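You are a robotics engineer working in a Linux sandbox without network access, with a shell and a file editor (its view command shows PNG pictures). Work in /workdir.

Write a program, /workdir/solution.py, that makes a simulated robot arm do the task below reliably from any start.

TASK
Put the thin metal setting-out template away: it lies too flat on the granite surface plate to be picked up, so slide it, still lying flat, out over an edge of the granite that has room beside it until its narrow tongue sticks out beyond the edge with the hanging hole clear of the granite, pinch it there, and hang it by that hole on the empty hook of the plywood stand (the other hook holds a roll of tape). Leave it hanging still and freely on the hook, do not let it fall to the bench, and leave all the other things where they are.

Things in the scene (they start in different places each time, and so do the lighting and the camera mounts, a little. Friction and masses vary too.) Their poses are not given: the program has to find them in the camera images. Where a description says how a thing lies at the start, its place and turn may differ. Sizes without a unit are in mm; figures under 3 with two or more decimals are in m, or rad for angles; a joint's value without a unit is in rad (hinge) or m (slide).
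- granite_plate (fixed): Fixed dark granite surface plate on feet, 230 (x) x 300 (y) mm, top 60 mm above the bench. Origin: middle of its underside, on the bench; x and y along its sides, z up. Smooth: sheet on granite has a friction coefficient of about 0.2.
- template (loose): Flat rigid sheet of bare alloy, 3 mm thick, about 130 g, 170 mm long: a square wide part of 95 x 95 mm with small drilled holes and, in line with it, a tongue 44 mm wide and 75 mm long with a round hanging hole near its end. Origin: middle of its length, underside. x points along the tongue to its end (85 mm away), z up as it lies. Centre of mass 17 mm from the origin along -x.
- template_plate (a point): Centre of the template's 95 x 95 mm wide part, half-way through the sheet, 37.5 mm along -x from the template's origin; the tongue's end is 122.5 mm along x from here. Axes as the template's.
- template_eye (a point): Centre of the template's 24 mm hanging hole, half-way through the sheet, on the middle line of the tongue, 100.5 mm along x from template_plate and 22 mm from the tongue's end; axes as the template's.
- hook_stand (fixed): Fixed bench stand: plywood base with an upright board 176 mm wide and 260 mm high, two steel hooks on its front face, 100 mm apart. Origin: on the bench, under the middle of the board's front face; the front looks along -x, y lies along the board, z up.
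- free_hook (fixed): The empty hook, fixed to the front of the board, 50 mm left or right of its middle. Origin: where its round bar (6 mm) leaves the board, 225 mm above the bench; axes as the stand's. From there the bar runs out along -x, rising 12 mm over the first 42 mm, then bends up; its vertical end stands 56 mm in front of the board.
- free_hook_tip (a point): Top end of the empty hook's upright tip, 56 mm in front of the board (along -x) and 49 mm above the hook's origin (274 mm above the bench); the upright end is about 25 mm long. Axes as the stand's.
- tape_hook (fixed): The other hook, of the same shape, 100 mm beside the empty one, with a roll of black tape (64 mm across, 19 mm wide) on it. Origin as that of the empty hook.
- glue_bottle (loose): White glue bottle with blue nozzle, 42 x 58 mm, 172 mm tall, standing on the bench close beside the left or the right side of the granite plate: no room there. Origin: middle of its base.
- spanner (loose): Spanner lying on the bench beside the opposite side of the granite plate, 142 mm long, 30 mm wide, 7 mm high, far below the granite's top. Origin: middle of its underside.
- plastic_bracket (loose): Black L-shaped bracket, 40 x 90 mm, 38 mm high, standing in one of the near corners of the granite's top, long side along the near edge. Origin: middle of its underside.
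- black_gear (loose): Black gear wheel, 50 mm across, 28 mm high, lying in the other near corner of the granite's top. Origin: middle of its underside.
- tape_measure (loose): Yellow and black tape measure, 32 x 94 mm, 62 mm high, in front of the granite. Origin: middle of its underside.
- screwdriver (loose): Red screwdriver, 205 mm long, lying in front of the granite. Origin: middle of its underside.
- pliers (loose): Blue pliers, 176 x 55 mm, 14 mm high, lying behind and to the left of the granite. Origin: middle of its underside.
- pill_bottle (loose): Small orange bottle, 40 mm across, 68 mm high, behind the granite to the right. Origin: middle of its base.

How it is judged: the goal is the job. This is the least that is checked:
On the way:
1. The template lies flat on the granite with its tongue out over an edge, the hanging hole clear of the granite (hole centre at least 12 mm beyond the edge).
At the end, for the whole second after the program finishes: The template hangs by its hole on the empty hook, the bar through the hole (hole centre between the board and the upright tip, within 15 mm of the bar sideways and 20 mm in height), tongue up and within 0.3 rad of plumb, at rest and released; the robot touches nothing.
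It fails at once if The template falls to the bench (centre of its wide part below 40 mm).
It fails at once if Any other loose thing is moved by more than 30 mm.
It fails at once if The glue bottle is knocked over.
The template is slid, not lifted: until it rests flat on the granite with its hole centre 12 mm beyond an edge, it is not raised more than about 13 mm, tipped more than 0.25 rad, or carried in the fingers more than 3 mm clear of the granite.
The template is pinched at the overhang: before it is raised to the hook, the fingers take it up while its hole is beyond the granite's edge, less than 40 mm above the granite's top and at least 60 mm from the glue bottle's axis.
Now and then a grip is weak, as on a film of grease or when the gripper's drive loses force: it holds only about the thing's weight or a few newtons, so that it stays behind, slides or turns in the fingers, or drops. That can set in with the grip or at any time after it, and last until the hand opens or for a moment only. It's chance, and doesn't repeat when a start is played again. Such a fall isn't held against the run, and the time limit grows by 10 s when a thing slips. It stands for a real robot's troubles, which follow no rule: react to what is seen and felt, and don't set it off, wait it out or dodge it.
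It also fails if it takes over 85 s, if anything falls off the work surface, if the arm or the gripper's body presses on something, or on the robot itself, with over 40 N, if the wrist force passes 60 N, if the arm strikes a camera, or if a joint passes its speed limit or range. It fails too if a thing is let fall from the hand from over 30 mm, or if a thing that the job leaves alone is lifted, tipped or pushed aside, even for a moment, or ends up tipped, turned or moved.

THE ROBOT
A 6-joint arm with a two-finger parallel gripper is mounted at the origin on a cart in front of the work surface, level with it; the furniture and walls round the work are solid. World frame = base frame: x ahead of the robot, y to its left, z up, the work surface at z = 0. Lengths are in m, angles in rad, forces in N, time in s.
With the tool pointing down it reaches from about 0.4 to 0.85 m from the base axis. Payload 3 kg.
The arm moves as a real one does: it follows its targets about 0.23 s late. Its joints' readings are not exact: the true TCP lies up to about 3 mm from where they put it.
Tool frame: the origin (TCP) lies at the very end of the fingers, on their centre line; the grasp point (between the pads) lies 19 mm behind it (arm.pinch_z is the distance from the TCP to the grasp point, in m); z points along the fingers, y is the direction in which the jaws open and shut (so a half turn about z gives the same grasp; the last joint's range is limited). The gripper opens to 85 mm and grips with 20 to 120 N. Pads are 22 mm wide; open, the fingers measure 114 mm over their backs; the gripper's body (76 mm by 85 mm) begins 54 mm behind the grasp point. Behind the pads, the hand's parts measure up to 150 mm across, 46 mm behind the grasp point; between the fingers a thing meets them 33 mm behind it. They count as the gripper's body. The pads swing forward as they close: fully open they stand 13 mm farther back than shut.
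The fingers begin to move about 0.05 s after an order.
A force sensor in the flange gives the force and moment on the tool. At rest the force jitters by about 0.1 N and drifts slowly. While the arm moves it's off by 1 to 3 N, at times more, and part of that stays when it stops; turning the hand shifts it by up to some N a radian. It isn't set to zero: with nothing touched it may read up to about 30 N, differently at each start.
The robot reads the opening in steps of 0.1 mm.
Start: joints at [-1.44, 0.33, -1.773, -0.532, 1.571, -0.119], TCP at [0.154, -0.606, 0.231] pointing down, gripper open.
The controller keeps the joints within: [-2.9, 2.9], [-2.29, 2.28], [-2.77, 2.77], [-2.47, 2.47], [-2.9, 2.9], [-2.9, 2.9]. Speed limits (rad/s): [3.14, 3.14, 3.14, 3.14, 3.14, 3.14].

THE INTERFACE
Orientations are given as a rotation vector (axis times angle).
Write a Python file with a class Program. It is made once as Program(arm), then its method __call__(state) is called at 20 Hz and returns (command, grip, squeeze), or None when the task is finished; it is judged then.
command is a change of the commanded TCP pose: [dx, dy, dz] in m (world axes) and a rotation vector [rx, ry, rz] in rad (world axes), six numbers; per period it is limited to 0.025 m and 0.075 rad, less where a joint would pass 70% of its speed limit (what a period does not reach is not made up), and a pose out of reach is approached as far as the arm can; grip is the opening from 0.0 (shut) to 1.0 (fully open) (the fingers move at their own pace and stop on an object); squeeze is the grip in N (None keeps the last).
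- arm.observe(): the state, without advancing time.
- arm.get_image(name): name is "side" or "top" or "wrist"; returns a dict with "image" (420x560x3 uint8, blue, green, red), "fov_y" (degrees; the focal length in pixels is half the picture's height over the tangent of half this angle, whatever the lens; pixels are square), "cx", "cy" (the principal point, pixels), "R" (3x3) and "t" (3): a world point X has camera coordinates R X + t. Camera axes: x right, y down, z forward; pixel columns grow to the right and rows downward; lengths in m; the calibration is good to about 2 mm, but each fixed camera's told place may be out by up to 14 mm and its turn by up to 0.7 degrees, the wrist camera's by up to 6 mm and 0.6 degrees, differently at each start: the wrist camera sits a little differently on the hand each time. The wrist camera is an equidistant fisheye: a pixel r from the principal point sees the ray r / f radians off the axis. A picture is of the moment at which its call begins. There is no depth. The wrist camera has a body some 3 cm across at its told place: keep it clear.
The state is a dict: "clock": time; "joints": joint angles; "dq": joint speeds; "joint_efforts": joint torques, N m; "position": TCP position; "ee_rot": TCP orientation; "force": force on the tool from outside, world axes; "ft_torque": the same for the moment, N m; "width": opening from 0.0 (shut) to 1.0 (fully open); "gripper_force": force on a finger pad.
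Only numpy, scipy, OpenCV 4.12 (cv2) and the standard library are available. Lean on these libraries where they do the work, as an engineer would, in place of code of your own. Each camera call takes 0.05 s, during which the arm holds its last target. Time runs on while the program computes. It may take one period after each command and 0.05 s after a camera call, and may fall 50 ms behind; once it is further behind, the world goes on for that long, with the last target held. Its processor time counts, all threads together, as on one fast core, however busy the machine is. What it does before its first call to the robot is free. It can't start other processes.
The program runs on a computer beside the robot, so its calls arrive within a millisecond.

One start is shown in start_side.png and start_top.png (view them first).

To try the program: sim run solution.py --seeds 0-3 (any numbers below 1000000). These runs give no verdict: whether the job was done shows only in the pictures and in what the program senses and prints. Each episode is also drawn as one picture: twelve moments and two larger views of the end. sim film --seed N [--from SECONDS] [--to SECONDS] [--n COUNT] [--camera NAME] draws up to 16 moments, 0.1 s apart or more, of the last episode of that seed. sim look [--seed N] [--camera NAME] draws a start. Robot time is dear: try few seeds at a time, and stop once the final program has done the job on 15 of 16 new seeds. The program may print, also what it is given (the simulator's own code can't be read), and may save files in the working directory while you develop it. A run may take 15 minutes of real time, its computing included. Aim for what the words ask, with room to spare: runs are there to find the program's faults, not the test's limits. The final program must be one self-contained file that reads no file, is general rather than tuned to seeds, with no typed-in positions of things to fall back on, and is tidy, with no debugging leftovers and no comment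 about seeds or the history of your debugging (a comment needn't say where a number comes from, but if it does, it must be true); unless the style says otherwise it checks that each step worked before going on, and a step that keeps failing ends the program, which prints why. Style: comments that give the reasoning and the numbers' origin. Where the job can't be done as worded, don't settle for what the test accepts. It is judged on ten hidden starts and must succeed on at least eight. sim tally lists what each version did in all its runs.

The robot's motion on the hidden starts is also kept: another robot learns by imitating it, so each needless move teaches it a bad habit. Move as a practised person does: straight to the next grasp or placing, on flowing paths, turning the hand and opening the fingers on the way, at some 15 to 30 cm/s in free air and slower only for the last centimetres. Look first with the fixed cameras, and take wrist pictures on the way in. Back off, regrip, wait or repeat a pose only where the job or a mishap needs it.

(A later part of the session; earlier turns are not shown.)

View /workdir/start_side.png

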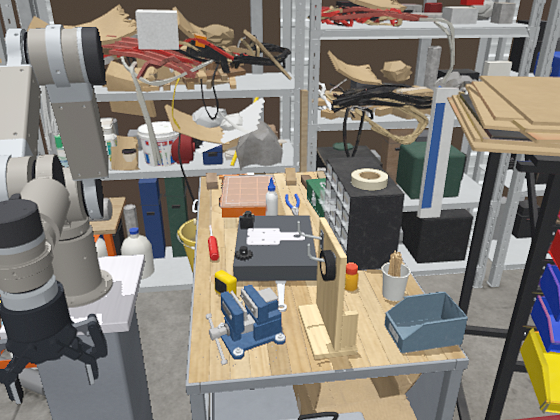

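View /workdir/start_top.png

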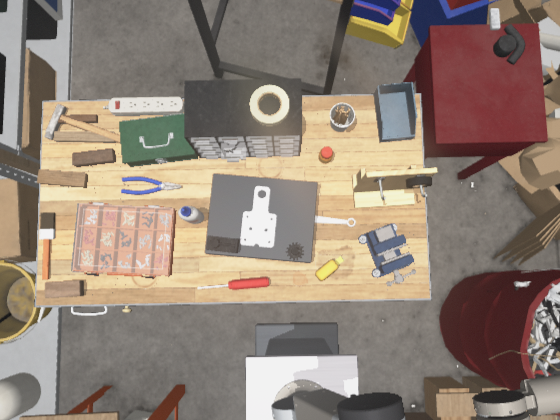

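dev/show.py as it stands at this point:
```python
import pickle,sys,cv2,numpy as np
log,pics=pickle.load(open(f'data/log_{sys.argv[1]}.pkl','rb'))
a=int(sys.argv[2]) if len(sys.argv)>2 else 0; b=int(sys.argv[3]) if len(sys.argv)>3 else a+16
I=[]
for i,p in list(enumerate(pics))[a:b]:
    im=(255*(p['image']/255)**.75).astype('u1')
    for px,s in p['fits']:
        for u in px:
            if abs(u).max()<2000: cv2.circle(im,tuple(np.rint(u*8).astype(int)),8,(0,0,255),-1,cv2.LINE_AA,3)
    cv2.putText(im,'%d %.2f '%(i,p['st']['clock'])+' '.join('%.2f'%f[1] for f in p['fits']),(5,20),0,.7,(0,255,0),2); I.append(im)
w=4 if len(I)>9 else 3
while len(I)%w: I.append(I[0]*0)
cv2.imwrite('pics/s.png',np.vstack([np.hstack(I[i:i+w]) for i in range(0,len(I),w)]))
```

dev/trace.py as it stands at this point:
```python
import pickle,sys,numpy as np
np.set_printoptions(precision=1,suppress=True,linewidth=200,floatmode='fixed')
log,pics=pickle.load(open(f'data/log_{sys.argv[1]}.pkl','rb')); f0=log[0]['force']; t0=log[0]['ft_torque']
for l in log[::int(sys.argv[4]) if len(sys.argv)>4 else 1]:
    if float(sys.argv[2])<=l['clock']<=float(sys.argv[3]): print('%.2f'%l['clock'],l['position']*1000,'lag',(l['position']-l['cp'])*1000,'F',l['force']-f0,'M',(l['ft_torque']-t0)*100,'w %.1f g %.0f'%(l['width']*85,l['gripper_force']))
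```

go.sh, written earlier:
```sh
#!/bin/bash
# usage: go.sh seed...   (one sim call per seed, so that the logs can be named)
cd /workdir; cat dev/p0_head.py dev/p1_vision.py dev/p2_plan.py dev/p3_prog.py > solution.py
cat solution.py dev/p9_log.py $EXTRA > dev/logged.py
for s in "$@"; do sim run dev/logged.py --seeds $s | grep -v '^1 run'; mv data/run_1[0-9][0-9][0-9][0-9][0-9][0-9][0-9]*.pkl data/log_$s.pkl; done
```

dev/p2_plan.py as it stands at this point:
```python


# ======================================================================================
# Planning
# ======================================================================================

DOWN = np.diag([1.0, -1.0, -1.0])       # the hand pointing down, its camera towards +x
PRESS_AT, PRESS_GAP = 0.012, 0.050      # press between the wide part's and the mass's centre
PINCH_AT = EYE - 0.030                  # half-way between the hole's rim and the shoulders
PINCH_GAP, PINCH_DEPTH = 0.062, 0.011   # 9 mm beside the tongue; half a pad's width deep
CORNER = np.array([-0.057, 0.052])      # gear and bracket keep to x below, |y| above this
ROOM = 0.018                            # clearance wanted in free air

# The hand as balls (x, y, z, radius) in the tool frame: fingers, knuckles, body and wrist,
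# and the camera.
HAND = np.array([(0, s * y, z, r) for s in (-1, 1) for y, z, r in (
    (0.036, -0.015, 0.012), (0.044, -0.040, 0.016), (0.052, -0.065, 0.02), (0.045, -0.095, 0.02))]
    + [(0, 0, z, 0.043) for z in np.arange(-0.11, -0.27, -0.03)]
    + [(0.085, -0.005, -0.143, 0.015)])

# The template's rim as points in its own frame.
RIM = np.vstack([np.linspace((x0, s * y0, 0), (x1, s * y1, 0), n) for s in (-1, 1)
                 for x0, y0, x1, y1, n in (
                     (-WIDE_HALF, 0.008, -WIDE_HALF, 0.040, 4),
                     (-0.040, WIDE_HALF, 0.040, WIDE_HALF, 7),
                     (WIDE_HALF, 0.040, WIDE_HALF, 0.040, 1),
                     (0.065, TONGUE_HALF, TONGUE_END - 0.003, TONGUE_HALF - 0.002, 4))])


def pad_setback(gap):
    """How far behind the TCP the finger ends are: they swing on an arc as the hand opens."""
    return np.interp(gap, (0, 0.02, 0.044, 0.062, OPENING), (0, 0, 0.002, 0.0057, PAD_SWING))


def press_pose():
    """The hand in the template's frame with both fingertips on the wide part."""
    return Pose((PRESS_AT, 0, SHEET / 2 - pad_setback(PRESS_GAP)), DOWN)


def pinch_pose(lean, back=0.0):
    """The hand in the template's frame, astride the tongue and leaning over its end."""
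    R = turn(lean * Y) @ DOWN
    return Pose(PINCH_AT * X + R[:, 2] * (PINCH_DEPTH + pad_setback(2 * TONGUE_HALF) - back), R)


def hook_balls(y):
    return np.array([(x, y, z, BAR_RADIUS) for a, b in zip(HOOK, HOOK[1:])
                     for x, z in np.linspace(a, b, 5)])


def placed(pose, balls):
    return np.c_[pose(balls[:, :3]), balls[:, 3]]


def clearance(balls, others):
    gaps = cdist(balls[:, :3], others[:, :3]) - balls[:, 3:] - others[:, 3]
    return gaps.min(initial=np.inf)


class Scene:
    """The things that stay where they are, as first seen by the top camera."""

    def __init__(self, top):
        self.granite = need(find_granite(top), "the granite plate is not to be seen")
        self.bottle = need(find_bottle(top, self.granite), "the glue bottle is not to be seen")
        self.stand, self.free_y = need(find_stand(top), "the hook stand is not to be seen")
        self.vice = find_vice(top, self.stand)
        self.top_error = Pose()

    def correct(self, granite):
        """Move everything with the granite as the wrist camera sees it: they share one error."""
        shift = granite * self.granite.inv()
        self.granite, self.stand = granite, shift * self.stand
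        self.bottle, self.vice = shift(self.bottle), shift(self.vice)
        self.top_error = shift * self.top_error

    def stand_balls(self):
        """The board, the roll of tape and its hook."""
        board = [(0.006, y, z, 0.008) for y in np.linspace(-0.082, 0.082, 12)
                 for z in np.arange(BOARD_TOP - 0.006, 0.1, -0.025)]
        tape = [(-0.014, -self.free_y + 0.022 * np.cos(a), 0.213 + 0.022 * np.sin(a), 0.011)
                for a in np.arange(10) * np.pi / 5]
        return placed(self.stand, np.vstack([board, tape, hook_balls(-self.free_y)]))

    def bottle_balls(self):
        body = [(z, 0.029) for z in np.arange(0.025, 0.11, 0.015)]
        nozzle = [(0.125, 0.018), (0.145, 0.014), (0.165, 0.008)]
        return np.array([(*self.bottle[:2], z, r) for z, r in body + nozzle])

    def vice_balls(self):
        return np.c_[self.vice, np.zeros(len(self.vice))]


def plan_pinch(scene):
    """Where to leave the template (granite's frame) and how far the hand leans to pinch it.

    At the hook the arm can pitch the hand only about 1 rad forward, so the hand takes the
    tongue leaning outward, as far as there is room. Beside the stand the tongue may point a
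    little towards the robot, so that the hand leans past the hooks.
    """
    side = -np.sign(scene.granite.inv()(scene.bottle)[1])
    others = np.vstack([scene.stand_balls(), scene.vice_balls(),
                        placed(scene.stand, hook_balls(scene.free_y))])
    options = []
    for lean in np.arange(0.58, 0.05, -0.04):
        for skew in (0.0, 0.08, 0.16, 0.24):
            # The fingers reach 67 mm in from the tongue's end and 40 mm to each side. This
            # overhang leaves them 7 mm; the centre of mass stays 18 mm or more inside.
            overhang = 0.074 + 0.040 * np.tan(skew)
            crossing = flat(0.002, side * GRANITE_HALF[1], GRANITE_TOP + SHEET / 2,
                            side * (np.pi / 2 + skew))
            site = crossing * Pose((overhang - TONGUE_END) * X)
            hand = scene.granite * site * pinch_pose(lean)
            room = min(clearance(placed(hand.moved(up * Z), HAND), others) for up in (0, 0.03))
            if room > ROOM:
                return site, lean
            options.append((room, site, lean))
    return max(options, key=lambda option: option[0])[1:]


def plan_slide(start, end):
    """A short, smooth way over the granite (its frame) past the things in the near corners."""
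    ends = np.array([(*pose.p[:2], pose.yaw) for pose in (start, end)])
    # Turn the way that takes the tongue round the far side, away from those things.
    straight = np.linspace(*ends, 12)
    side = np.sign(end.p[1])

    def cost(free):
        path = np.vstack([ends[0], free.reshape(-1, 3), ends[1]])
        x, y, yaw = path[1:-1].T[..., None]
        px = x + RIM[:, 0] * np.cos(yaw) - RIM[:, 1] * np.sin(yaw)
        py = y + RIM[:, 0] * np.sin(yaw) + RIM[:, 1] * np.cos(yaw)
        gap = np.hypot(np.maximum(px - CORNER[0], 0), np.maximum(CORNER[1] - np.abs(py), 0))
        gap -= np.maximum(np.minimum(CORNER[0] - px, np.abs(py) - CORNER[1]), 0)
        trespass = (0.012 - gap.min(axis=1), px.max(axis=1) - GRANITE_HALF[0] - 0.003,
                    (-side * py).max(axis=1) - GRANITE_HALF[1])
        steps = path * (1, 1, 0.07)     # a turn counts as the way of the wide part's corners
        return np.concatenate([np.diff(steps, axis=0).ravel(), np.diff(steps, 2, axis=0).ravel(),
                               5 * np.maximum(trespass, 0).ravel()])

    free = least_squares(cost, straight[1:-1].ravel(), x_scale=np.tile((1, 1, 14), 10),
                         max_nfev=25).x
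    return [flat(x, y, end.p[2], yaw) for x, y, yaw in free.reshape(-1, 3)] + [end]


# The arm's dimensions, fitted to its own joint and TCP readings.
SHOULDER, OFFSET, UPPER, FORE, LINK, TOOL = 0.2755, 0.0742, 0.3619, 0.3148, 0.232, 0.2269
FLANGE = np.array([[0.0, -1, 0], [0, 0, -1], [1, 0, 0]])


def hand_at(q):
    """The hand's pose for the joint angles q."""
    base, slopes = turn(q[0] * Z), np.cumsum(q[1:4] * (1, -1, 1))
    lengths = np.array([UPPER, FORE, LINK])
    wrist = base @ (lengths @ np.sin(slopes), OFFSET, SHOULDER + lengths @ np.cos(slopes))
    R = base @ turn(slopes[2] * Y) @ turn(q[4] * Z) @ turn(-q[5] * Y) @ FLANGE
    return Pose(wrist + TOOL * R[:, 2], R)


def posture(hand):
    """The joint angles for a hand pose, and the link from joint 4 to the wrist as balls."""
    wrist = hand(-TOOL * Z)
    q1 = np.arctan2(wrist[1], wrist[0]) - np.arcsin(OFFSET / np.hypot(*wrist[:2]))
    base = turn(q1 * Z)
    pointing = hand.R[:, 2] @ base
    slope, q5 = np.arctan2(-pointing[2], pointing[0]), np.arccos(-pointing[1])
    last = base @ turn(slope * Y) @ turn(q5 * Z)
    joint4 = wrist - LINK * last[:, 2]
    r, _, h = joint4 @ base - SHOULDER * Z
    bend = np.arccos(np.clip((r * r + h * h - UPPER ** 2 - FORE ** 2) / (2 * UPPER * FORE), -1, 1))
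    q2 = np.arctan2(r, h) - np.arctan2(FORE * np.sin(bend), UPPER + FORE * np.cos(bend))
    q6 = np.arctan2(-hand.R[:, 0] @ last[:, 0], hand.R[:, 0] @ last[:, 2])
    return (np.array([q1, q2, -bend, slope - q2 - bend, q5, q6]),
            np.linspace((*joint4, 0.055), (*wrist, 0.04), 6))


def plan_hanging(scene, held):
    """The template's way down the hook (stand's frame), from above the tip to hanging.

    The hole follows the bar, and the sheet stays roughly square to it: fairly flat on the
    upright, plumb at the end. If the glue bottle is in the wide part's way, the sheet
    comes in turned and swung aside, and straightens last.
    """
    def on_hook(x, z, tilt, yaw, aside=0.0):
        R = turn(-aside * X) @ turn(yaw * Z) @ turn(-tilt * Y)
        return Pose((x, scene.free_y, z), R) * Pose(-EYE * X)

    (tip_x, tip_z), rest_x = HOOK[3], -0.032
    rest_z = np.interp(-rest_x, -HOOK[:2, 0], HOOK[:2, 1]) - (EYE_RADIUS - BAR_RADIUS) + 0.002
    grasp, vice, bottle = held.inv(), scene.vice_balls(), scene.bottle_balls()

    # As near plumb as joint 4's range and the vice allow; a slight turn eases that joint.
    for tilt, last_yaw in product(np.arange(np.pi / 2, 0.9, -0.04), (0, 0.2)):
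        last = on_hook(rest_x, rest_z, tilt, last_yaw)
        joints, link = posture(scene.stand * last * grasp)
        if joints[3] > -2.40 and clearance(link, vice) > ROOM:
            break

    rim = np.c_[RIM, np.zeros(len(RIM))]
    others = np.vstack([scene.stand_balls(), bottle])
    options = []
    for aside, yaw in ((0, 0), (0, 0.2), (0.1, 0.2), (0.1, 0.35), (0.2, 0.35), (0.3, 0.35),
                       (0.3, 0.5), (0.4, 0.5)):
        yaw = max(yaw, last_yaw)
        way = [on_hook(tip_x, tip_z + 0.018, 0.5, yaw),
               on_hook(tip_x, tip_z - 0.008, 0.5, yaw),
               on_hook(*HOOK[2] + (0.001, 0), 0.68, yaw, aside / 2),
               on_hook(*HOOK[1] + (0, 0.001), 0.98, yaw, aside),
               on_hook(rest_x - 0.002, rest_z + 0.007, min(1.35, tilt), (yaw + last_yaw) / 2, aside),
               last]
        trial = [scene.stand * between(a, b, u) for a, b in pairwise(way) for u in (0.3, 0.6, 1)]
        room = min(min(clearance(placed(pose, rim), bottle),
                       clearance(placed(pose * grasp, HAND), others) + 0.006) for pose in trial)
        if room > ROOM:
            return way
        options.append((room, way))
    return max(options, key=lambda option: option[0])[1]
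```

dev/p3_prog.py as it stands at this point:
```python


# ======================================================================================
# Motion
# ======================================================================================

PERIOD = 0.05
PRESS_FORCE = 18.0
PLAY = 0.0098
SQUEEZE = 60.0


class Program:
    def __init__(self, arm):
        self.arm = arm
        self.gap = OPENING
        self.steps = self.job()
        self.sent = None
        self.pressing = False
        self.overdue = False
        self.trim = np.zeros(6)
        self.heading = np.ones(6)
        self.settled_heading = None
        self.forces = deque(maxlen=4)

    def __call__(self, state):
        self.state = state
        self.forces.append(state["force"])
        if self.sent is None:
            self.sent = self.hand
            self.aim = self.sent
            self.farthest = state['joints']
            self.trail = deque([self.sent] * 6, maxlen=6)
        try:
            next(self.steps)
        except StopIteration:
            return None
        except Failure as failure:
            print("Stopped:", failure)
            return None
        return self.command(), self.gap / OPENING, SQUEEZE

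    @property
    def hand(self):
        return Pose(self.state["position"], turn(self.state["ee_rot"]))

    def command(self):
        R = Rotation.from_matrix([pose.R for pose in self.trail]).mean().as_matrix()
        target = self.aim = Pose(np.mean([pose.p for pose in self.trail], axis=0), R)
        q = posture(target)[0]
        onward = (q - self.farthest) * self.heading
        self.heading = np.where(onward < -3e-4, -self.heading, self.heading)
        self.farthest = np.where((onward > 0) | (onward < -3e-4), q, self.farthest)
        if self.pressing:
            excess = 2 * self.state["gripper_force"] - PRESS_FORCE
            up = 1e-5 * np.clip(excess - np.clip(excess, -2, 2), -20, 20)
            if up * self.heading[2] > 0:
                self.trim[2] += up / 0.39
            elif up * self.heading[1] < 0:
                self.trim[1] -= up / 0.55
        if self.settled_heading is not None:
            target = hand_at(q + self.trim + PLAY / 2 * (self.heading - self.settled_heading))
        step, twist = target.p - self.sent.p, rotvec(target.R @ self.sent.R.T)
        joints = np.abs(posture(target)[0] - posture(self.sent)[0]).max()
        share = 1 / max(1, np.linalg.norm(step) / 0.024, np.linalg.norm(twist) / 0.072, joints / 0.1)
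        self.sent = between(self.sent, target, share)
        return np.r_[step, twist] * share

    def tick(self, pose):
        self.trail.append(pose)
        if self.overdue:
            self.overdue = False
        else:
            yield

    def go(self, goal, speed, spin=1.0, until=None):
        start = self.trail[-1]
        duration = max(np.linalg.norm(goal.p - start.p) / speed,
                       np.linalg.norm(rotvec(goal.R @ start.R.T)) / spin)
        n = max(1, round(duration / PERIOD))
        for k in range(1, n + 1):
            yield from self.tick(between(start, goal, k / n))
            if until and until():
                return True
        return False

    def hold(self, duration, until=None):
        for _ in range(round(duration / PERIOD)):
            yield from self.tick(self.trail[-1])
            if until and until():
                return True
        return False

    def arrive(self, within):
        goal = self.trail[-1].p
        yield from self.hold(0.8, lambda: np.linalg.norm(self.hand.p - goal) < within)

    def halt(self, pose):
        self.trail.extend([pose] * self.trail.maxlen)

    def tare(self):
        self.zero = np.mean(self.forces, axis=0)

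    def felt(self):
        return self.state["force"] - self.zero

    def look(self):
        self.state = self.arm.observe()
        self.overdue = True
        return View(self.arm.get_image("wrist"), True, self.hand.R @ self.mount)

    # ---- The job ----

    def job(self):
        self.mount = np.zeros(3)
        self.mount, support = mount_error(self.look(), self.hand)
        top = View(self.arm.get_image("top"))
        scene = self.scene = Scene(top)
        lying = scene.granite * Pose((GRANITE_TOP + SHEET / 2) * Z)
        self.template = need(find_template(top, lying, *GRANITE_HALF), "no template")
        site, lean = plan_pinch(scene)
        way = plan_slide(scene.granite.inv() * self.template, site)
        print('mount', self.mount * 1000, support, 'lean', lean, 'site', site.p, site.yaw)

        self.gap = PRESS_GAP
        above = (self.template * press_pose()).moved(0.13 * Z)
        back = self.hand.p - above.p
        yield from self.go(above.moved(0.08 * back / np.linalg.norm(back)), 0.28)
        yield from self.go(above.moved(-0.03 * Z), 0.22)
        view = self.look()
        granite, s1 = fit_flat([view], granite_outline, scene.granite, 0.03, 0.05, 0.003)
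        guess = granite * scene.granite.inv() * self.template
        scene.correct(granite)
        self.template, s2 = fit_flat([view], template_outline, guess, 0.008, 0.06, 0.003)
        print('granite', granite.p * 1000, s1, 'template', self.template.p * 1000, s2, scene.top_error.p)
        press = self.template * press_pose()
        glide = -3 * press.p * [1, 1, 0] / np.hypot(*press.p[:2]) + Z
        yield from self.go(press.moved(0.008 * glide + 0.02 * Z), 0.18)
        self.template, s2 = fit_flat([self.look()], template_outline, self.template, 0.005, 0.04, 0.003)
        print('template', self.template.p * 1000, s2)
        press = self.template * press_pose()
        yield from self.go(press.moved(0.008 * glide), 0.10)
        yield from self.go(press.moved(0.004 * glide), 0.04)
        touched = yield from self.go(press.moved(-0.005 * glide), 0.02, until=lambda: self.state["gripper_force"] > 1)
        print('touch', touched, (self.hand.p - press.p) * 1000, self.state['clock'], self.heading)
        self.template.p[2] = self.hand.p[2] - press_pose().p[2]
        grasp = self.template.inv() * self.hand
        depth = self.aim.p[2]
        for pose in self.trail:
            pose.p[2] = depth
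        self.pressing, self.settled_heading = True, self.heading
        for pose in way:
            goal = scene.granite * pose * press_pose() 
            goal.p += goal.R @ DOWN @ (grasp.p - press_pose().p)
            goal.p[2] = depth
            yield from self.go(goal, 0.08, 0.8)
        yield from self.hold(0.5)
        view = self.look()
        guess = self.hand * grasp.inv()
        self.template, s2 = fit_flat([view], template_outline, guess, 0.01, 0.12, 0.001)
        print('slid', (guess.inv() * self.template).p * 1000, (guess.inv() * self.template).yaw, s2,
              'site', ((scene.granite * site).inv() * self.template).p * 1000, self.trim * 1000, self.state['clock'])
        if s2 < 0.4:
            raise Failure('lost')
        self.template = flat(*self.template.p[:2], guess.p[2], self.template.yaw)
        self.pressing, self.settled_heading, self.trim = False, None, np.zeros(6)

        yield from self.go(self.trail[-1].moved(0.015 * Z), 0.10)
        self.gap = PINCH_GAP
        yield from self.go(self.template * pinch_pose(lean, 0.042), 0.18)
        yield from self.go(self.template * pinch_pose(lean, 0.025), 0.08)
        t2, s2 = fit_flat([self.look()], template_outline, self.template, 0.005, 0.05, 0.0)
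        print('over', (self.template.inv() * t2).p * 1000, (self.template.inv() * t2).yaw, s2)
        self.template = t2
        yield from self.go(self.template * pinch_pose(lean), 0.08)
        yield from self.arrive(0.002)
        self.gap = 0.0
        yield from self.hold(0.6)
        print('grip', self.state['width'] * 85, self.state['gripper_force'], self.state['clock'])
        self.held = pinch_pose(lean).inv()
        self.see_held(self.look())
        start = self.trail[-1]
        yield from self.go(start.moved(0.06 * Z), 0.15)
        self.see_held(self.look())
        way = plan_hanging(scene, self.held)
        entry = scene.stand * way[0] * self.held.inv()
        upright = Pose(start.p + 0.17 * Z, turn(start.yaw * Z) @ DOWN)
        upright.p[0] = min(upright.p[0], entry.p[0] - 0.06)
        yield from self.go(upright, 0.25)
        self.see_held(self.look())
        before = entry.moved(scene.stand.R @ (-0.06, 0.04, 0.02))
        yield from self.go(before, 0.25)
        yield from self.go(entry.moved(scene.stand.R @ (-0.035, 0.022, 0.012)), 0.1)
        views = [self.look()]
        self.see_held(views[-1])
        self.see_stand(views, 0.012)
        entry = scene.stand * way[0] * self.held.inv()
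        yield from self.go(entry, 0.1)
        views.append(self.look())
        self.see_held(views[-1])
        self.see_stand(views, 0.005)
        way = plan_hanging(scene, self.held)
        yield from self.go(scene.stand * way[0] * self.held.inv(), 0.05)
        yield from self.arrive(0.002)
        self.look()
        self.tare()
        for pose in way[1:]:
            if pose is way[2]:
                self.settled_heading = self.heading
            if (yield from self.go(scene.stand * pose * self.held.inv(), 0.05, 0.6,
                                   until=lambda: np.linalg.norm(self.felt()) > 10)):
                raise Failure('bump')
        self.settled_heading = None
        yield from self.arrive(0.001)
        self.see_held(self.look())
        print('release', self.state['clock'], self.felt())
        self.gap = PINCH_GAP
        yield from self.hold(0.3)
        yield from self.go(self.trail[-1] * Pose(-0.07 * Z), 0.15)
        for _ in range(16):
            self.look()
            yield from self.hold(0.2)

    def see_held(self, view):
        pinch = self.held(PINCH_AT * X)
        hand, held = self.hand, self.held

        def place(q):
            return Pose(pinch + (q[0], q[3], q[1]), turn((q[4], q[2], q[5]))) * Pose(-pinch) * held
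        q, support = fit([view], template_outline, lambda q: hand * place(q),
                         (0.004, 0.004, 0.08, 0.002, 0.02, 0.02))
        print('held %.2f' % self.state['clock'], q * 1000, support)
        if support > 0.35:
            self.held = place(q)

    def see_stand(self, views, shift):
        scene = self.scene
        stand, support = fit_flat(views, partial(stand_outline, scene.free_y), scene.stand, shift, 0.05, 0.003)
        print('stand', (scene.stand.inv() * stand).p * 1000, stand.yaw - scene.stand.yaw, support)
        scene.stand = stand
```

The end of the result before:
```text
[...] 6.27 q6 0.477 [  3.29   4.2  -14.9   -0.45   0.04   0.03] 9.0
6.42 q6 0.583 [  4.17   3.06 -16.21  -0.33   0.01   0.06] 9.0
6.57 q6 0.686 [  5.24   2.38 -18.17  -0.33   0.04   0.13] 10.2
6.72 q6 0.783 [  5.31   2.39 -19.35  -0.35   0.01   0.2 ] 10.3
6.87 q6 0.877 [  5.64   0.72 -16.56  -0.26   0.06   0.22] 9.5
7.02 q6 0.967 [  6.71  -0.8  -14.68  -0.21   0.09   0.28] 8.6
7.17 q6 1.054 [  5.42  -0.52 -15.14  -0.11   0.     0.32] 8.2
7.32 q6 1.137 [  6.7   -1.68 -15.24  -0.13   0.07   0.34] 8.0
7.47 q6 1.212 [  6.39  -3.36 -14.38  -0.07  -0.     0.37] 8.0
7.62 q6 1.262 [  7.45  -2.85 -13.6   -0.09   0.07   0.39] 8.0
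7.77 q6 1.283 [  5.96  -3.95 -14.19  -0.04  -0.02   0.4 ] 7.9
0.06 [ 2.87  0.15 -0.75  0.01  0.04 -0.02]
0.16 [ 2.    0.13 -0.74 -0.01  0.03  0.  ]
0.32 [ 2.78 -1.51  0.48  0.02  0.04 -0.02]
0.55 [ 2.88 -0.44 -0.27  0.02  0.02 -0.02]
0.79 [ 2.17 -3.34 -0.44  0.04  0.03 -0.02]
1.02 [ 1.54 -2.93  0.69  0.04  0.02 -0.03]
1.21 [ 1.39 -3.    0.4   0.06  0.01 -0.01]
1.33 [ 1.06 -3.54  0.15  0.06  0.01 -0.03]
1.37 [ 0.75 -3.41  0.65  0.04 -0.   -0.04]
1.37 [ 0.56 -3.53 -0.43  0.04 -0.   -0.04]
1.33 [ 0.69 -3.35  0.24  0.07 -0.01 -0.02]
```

```bash
cd /workdir; python3 - <<'E'
s=open('dev/p2_plan.py').read()
s=s.replace("PRESS_AT, PRESS_GAP = 0.012, 0.050      # press between the wide part's and the mass's centre",
"PRESS_AT, PRESS_GAP = 0.020, 0.046      # press at about the centre of mass\nPRESS_ROOM = 0.003                      # the steering finger lands this far beside the sheet")
a=s.index('def press_pose'); b=s.index('def pinch_pose')
s=s[:a]+'''def press_pose(side, room=0.0):
    """The hand in the template's frame, ready to slide it towards the given side (+1: left).

    The hand is too stiff to load two fingertips evenly, and under one the sheet just pivots.
    So it is rolled a little: one tip presses on the sheet and drags it, the other reaches
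    half-way down the sheet's side edge, on the outside of the bend, and makes it turn.
    """
    gap = PRESS_GAP + 2 * room
    roll = turn(side * SHEET / 2 / PRESS_GAP * X)
    pressing_tip = np.array([PRESS_AT, -side * (WIDE_HALF + room - gap), SHEET / 2])
    return Pose(pressing_tip + roll @ (0, -side * gap / 2, -pad_setback(gap)), roll @ DOWN)


'''+s[b:]
open('dev/p2_plan.py','w').write(s)
s=open('dev/p3_prog.py').read()
s=s.replace('''        self.gap = PRESS_GAP
        above = (self.template * press_pose())''','''        side = np.sign(site.p[1])
        landing = press_pose(side, PRESS_ROOM)
        self.gap = PRESS_GAP + 2 * PRESS_ROOM
        above = (self.template * landing)''')
s=s.replace("press = self.template * press_pose()","press = self.template * landing")
s=s.replace("glide = -3 * press.p * [1, 1, 0] / np.hypot(*press.p[:2]) + Z","glide = -3.5 * self.template.R[:, 0] + Z")
s=s.replace("0.008 * glide + 0.02 * Z","0.007 * glide + 0.02 * Z").replace("0.008 * glide), 0.10","0.007 * glide), 0.10").replace("0.004 * glide","0.0035 * glide")
a=s.index("        self.template.p[2] = self.hand.p[2]"); b=s.index("        if s2 < 0.4")
s=s[:a]+'''        self.template.p[2] = self.hand.p[2] - landing.p[2]
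        grasp = press_pose(side).moved(((self.template.inv()(self.hand.p) - landing.p)[0], 0, 0))
        depth = self.aim.p[2]
        for pose in self.trail:
            pose.p[2] = depth
        self.pressing, self.settled_heading = True, self.heading
        self.gap = PRESS_GAP
        for k, pose in enumerate(way):
            goal = scene.granite * pose * grasp
            goal.p[2] = depth
            yield from self.go(goal, 0.08, 0.8)
            if k in (2, 5, 8):
                view = self.look()
                guess = self.hand * grasp.inv()
                t, s2 = fit_flat([view], template_outline, guess, 0.008, 0.2, 0.001)
                print('sliding', (guess.inv() * t).p * 1000, (guess.inv() * t).yaw, s2)
        yield from self.hold(0.5)
        view = self.look()
        guess = self.hand * grasp.inv()
        self.template, s2 = fit_flat([view], template_outline, guess, 0.01, 0.2, 0.001)
        print('slid', (guess.inv() * self.template).p * 1000, (guess.inv() * self.template).yaw, s2,
              'site', ((scene.granite * site).inv() * self.template).p * 1000, self.trim * 1000, self.state['clock'])
'''+s[b:]
open('dev/p3_prog.py','w').write(s)
E
dev/go.sh 5; python3 dev/show.py 5 3 19;  python3 dev/trace.py 5 4.2 18.8 3
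```

View /workdir/pics/s.png

```text
seed 5: ran (22.63 s, 0.08 s of it while the program computed)
  peaks (forces smoothed over 0.04 s; joint_speed as a share of its limit): {'wrist_N': 22.45, 'joint_speed': 0.36}
  printed:
    mount [-5.16 -2.43 -0.89] 0.9285714285714286 lean 0.58 site [ 0.   -0.1   0.06] -1.5707963267948966
    granite [530.32  58.86  -5.08] 0.9555555555555556 template [504.82  47.85  60.55] 1.0 [ 0.   -0.01 -0.01]
    template [505.18  48.19  60.53] 0.9878048780487805
    touch True [1.55 0.06 0.5 ] 5.0333 [ 1.  1.  1.  1. -1.  1.]
    sliding [ 0.31  0.28 -0.5 ] 0.0012220488898511265 0.8292682926829268
    sliding [ 0.33  0.16 -0.65] 0.004861113943028487 0.8658536585365854
    sliding [ 0.27  0.06 -0.94] 0.004697676102049533 0.8170731707317073
    slid [ 0.3  -0.04 -1.1 ] 0.003077999446143368 0.8658536585365854 site [-0.18  3.91  3.47] [0.   0.22 4.15 0.   0.   0.  ] 7.9833
    over [ 0.37 -1.66  0.  ] -0.010880691346581772 0.7682926829268293
    grip 43.57892271662763 5.677417516708374 10.4833
    held 10.48 [-0.43  1.99 -2.42  0.15 -6.84  5.47] 0.7560975609756098
    held 10.88 [  3.77   6.   -60.82  -0.04   8.83   3.86] 0.524390243902439
    held 11.48 [ -4.63  -4.15 -75.42   0.14  -1.08  -4.13] 0.23170731707317074
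    held 13.53 [ 0.46  0.1  -8.37 -0.41 21.38 -6.27] 0.2073170731707317
    stand [-0.12 -0.08  3.96] -0.0017541049596195499 0.53125
    held 13.93 [  0.63  -9.59   7.56   0.22  21.04 -40.44] 0.14634146341463414
    stand [0.05 0.13 0.3 ] 0.0011803887279568347 0.635036496350365
    held 17.38 [-1.4  -0.85 11.2  -0.13 15.01  4.81] 0.08536585365853659
    release 17.3833 [-2.8  -0.42 -3.14]
seed 5 drawn, picture: /workdir/pics/film_18_5.png
4.33 [504.5  72.6  62.0] lag [-7.3 -2.5  2.4] F [-1.1 -2.5  0.9] M [-11.2  -0.3  64.3] w 52.0 g 0
4.48 [509.2  73.9  61.3] lag [-5.4 -1.9  2.6] F [-1.3 -2.0  0.2] M [-10.3   1.1  59.7] w 52.0 g 0
4.63 [513.3  74.8  61.2] lag [-4.1 -1.6  3.3] F [-0.7 -3.1  0.0] M [-15.9  -2.0  63.6] w 52.0 g 0
4.78 [515.8  75.6  59.9] lag [-4.4 -1.5  2.8] F [-1.0 -3.3 -0.0] M [-15.6  -4.9  62.2] w 52.0 g 0
4.93 [518.3  76.4  58.7] lag [-4.6 -1.5  2.4] F [-2.2 -2.8  0.2] M [-12.7   5.4  65.6] w 52.0 g 0
5.08 [521.3  77.0  58.0] lag [-5.3 -1.2  2.2] F [-2.7 -2.4  6.5] M [-37.0  23.1  58.3] w 52.0 g 3
5.23 [525.8  77.2  58.9] lag [-8.4  5.0  2.8] F [-5.6 -3.2 22.2] M [-86.2  67.1  56.5] w 46.3 g 16
5.38 [530.8  77.3  58.9] lag [-11.8   6.8   2.5] F [-4.5 -2.0 20.7] M [-87.6  44.5  61.1] w 46.3 g 16
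5.53 [537.7  76.7  59.0] lag [-12.1   8.1   2.3] F [-3.1 -1.7 18.7] M [-74.3  34.7  61.4] w 46.3 g 16
5.68 [545.1  75.0  59.1] lag [-10.7   7.3   2.1] F [-2.7 -1.6 17.7] M [-64.9  32.5  57.3] w 46.3 g 15
5.88 [553.6  71.7  59.2] lag [-9.4 11.8  2.0] F [-2.4 -0.8 14.8] M [-49.6  30.4  52.8] w 46.2 g 13
6.03 [559.1  68.1  59.3] lag [-9.7 16.5  1.9] F [-1.7 -0.5 13.4] M [-38.6  30.6  46.6] w 46.2 g 13
6.18 [564.9  61.5  59.3] lag [-9.0 20.0  1.9] F [-2.1 -0.5 12.6] M [-31.3  37.1  42.8] w 46.2 g 12
6.33 [570.4  52.9  59.4] lag [-7.3 23.0  1.8] F [-1.9  1.0 11.4] M [-17.8  36.7  36.0] w 46.2 g 12
6.53 [576.3  39.6  59.5] lag [-4.0 26.5  1.8] F [-0.9  1.3  9.8] M [-4.5 34.7 25.7] w 46.2 g 10
6.68 [579.2  27.7  59.5] lag [-3.2 27.8 -3.8] F [-0.5  1.8 10.1] M [-1.8 31.7 20.6] w 46.2 g 10
6.83 [580.6  14.6  59.6] lag [ 4.3 27.2 -0.1] F [0.0 0.6 6.0] M [ 1.4 23.0 15.9] w 46.1 g 7
6.98 [580.8   1.8  59.5] lag [ 5.2 31.9 -2.5] F [ 0.0  2.3 15.0] M [23.7 36.2 11.5] w 46.1 g 11
7.18 [579.4 -15.1  59.6] lag [ 6.9 26.3 -2.2] F [-0.4  2.1  8.9] M [22.5 14.7  6.0] w 46.1 g 6
7.33 [576.7 -27.7  59.6] lag [ 7.7 24.0 -2.2] F [ 0.8  3.1 13.9] M [43.6 11.7  0.6] w 46.1 g 8
7.48 [573.7 -39.2  59.6] lag [ 8.5 22.1 -2.1] F [ 2.4  2.5 10.7] M [35.9  7.1 -4.7] w 46.1 g 7
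7.63 [570.3 -49.7  59.6] lag [ 7.3 16.6 -2.1] F [ 1.7  2.2 10.5] M [37.7  8.2 -4.3] w 46.1 g 7
7.78 [567.2 -57.7  59.6] lag [ 4.6  9.1 -2.0] F [ 1.5  2.0 10.6] M [38.5 11.5 -5.4] w 46.1 g 7
7.93 [565.6 -61.6  59.6] lag [ 3.1  5.2 -2.0] F [ 1.9  2.2 11.0] M [42.2  9.0 -6.5] w 46.1 g 7
8.13 [565.0 -63.0  59.6] lag [ 4.0  1.1 -4.1] F [ 1.8  2.5 11.8] M [34.4  8.3 -1.7] w 46.1 g 7
8.28 [563.7 -62.6  59.6] lag [  4.8   9.5 -12.5] F [ 1.0 -0.1 -0.9] M [ 0.6 -7.2 -5.5] w 59.1 g 0
8.43 [560.4 -65.2  64.9] lag [  5.5  22.5 -11.5] F [1.6 0.5 0.3] M [ 4.3 -8.1 -3.7] w 62.0 g 0
8.58 [555.1 -74.4  68.4] lag [  4.5  29.6 -11.5] F [1.7 0.6 0.3] M [-6.6 -5.0 -8.5] w 62.0 g 0
8.73 [551.4 -88.5  72.1] lag [  4.8  30.5 -10.6] F [ 2.2 -0.8  0.1] M [-14.2  -8.1 -10.0] w 62.0 g 0
8.88 [ 547.4 -103.6   75.2] lag [ 3.2 20.0 -3.9] F [ 0.9 -1.4  1.2] M [-23.3  -6.0 -13.8] w 62.0 g 0
9.08 [ 544.4 -117.4   79.5] lag [ 1.5 -1.5 13.7] F [ 1.0 -2.7  2.0] M [-25.6  -5.6 -21.5] w 62.0 g 0
9.23 [ 543.6 -117.5   74.4] lag [ 2.0 -7.9 18.5] F [ 0.6 -3.5  1.2] M [-27.3  -4.3 -22.2] w 62.0 g 0
9.38 [ 544.4 -115.1   66.1] lag [ 3.5 -8.8 15.4] F [ 1.0 -2.4  1.1] M [-24.7  -4.4 -20.5] w 62.0 g 0
9.53 [ 541.9 -112.2   57.1] lag [ 1.2 -6.3  7.0] F [ 0.9 -3.4  0.7] M [-25.7  -6.0 -24.1] w 62.0 g 0
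9.68 [ 540.8 -110.3   52.7] lag [ 0.0 -4.4  2.5] F [ 1.3 -3.1  1.0] M [-27.5  -4.3 -23.1] w 62.0 g 0
9.83 [ 540.7 -108.1   51.3] lag [-0.0 -2.2  1.2] F [ 0.8 -2.9  1.2] M [-25.1  -2.9 -22.7] w 62.0 g 0
9.98 [ 540.8 -106.9   50.9] lag [ 0.0 -1.0  0.8] F [ 1.3 -3.3  0.3] M [-32.4  -2.5 -24.8] w 56.2 g 0
10.13 [ 541.0 -106.5   51.0] lag [ 0.3 -0.5  0.8] F [ 1.0 -3.7  4.0] M [  2.3  13.1 -17.5] w 41.6 g 60
10.28 [ 541.1 -106.3   51.0] lag [ 0.3 -0.4  0.8] F [ 1.4 -4.1  1.8] M [-23.8  -3.8 -24.4] w 41.6 g 60
10.43 [ 541.1 -106.2   50.9] lag [ 0.3 -0.2  0.8] F [ 1.5 -3.2 -0.2] M [-35.1  -0.8 -23.8] w 43.6 g 6
10.63 [ 541.1 -106.2   50.9] lag [  0.3  -0.2 -11.7] F [ 1.4 -3.3  0.0] M [-34.3  -1.5 -24.2] w 43.6 g 6
10.78 [ 540.0 -105.6   52.6] lag [ -0.7   0.4 -31.3] F [ 1.7 -2.9 -0.4] M [-35.6  -4.4 -25.1] w 43.6 g 5
10.98 [ 537.5 -104.1   71.3] lag [ -0.9   1.8 -44.3] F [ 0.6 -2.3  1.0] M [-28.7  -1.7 -19.5] w 35.4 g 0
11.13 [ 537.9 -103.7   92.3] lag [  5.1   2.3 -49.9] F [ 0.2 -2.6 -0.2] M [-31.0   2.7 -17.9] w 11.5 g 0
11.28 [ 536.9 -105.0  119.7] lag [ 11.1   1.0 -50.0] F [ 0.8 -1.9 -1.0] M [-32.3  -3.9 -20.7] w 0.0 g 0
11.43 [ 530.6 -104.3  145.4] lag [ 11.6   1.6 -51.8] F [ 0.2 -2.6  1.2] M [-25.8  -5.7 -19.5] w 0.0 g 0
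11.63 [ 522.5 -104.0  179.7] lag [  8.8   4.1 -42.0] F [ 1.5 -0.8  0.8] M [-13.0  -5.5 -11.2] w 0.0 g 0
11.78 [ 517.2 -105.0  202.4] lag [  3.9   6.6 -26.0] F [-0.1 -0.3  0.1] M [-4.5 -1.5 -7.1] w 0.0 g 0
11.93 [ 515.6 -107.9  218.8] lag [  2.3   7.6 -15.2] F [ 0.9 -0.8  0.0] M [-5.0 -1.4 -4.9] w 0.0 g 0
12.08 [ 512.0 -109.9  223.9] lag [ -1.4   9.3 -15.5] F [ 0.7  0.6 -1.4] M [-2.3 -1.9 -1.6] w 0.0 g 0
12.23 [ 512.2 -111.3  230.1] lag [ -1.2  11.8 -14.9] F [ 0.2 -0.9  0.4] M [-7.8 -0.2  4.4] w 0.0 g 0
12.38 [ 512.6 -113.3  235.8] lag [ -0.8  13.6 -14.7] F [ 1.0 -1.1  0.5] M [-5.6 -5.3  6.7] w 0.0 g 0
12.53 [ 512.8 -116.9  241.4] lag [ -0.7  13.8 -14.7] F [-0.3 -1.2 -0.1] M [-6.0 -2.2 17.5] w 0.0 g 0
12.68 [ 512.9 -120.6  246.9] lag [ -0.6  13.9 -14.7] F [-1.0 -1.5 -0.7] M [-8.6 -2.2 23.4] w 0.0 g 0
12.83 [ 513.0 -124.5  252.4] lag [ -0.5  13.9 -14.7] F [-0.1 -1.0 -0.5] M [-6.8 -2.6 29.2] w 0.0 g 0
12.98 [ 513.2 -128.3  257.9] lag [ -0.4  13.8 -14.8] F [-1.9 -1.4 -0.4] M [-10.2  -1.1  37.3] w 0.0 g 0
13.13 [ 513.3 -132.1  263.4] lag [ -0.3  13.8 -14.8] F [-1.1 -1.4 -1.2] M [-15.0  -4.1  43.6] w 0.0 g 0
13.28 [ 513.4 -135.9  268.8] lag [ -2.2  14.7 -13.2] F [-0.7 -1.6 -1.0] M [-14.6  -6.0  47.5] w 0.0 g 0
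13.43 [ 514.3 -140.0  274.1] lag [-9.7 17.9 -7.1] F [-1.2 -2.6 -0.3] M [-16.7  -2.4  57.4] w 0.0 g 0
13.63 [ 521.2 -147.8  280.8] lag [-19.6  22.0   4.6] F [-1.3 -2.9 -0.4] M [-17.6  -3.9  63.2] w 0.0 g 0
13.78 [ 530.6 -157.1  279.0] lag [-23.1  21.2   5.9] F [-0.9 -2.2  0.6] M [-9.6 -5.8 57.7] w 0.0 g 0
13.93 [ 542.4 -168.4  275.0] lag [-26.5  19.6   5.4] F [-0.3 -2.7  0.8] M [-10.3  -4.2  62.0] w 0.0 g 0
14.13 [ 558.6 -180.9  271.8] lag [-14.6   9.9   3.0] F [-1.8 -2.1  0.2] M [-11.2   0.1  62.8] w 0.0 g 0
14.28 [ 567.7 -187.3  270.0] lag [-5.5  3.5  1.2] F [-0.5 -2.9 -0.9] M [-14.2  -8.6  60.4] w 0.0 g 0
14.43 [ 571.6 -189.9  269.5] lag [-1.6  0.9  1.9] F [-1.2 -2.8 -0.4] M [-13.7  -4.1  63.3] w 0.0 g 0
14.63 [ 573.0 -190.8  269.1] lag [-0.2 -0.0  6.8] F [-1.2 -2.4  0.1] M [-13.6  -0.1  62.8] w 0.0 g 0
14.78 [ 574.9 -191.7  268.9] lag [ 1.6 -0.9 14.3] F [-1.5 -3.3  0.4] M [-16.4   3.0  64.4] w 0.0 g 0
14.93 [ 575.1 -191.9  263.4] lag [ 0.9 -3.1 16.7] F [-1.9 -3.3  0.6] M [-13.9   2.6  65.2] w 0.0 g 0
15.08 [ 574.1 -191.6  254.6] lag [-1.1 -2.9 15.2] F [-0.4 -1.9 -0.2] M [-11.5  -5.6  57.8] w 0.0 g 0
15.23 [ 574.5 -190.9  246.4] lag [-2.4 -2.5 14.2] F [-1.6 -2.8  0.8] M [-13.2   0.8  62.9] w 0.0 g 0
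15.38 [ 576.0 -190.4  238.9] lag [-3.4 -2.3 13.3] F [-0.9 -3.0 -0.6] M [-19.6  -1.8  58.7] w 0.0 g 0
15.53 [ 578.1 -190.2  231.6] lag [-5.8 -2.5 11.4] F [-1.6 -2.8 -0.1] M [-21.2   6.1  55.6] w 0.0 g 0
15.68 [ 581.4 -190.0  225.1] lag [-8.2 -2.6  9.6] F [-2.2 -3.6 -0.3] M [-23.7  19.0  52.3] w 0.0 g 0
15.83 [ 586.3 -189.7  219.7] lag [-9.1 -2.7  8.8] F [-1.8 -3.2  0.1] M [-23.6  25.3  47.4] w 0.0 g 0
15.98 [ 591.8 -189.4  214.7] lag [-9.0 -2.9  7.6] F [-2.8 -3.6 -0.1] M [-29.8  29.2  39.7] w 0.0 g 0
16.13 [ 597.5 -189.0  210.3] lag [-8.4 -3.1  5.6] F [-2.7 -3.9 -0.9] M [-35.5  42.5  35.3] w 0.0 g 0
16.28 [ 603.1 -188.6  206.9] lag [-7.8 -3.3  4.2] F [-2.7 -2.8 -0.6] M [-27.5  48.4  29.5] w 0.0 g 0
16.43 [ 608.5 -188.3  204.8] lag [-10.1  -1.7   0.4] F [-2.5 -3.6 -2.2] M [-36.7  57.6  22.0] w 0.0 g 0
16.58 [ 614.3 -188.3  203.8] lag [-8.6 -2.4  2.2] F [-3.0 -2.5 -2.4] M [-31.7  65.0  19.7] w 0.0 g 0
16.73 [ 618.5 -187.3  200.8] lag [-8.4 -2.1  2.7] F [-3.5 -3.8 -2.0] M [-38.2  71.9  11.6] w 0.0 g 0
16.88 [ 623.2 -187.1  198.5] lag [-3.8 -1.9  7.0] F [-3.1 -3.6 -3.0] M [-39.8  78.6   2.9] w 0.0 g 0
17.03 [ 625.1 -186.6  193.3] lag [-2.6 -1.5  2.4] F [-3.6 -3.5 -3.4] M [-41.6  89.8   0.4] w 0.0 g 0
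17.18 [ 625.8 -185.9  190.1] lag [-1.9 -0.8 -0.8] F [-2.9 -2.8 -3.4] M [-31.1  86.1  -0.4] w 0.0 g 0
17.33 [ 626.6 -185.4  190.2] lag [-1.1 -0.4 -0.7] F [-3.5 -2.8 -3.3] M [-34.8  91.5  -1.4] w 0.0 g 0
17.53 [ 627.4 -185.3  191.0] lag [-0.3 -0.3  0.1] F [-3.6 -3.5 -4.3] M [-36.6  92.3  -4.7] w 5.9 g 0
17.68 [ 627.6 -185.3  191.2] lag [ 0.9 -0.0 -0.3] F [-3.9 -3.4 -4.2] M [-38.6  95.4  -2.1] w 28.2 g 0
17.83 [ 627.5 -185.5  191.5] lag [10.6  1.6 -6.3] F [-3.8 -3.2 -4.9] M [-40.9  95.5  -1.5] w 50.4 g 0
17.98 [ 623.7 -186.9  191.8] lag [ 25.2   3.8 -17.5] F [-2.0 -2.9 -5.1] M [-35.5  87.8  -9.3] w 62.0 g 0
18.13 [ 611.5 -189.1  199.9] lag [ 35.7   5.9 -23.9] F [-3.0 -3.3 -3.7] M [-34.9  90.4  -4.0] w 62.0 g 0
18.33 [ 590.7 -193.5  213.4] lag [ 21.4   2.8 -14.4] F [-3.6 -2.7 -3.5] M [-35.2  87.2  -5.9] w 62.0 g 0
18.53 [ 575.3 -196.2  223.6] lag [ 6.0  0.1 -4.3] F [-2.7 -3.8 -4.2] M [-36.9  87.7  -6.6] w 62.0 g 0
18.73 [ 570.6 -196.6  227.3] lag [ 1.2 -0.3 -0.6] F [-3.0 -3.5 -3.8] M [-37.2  86.7  -5.8] w 62.0 g 0
```

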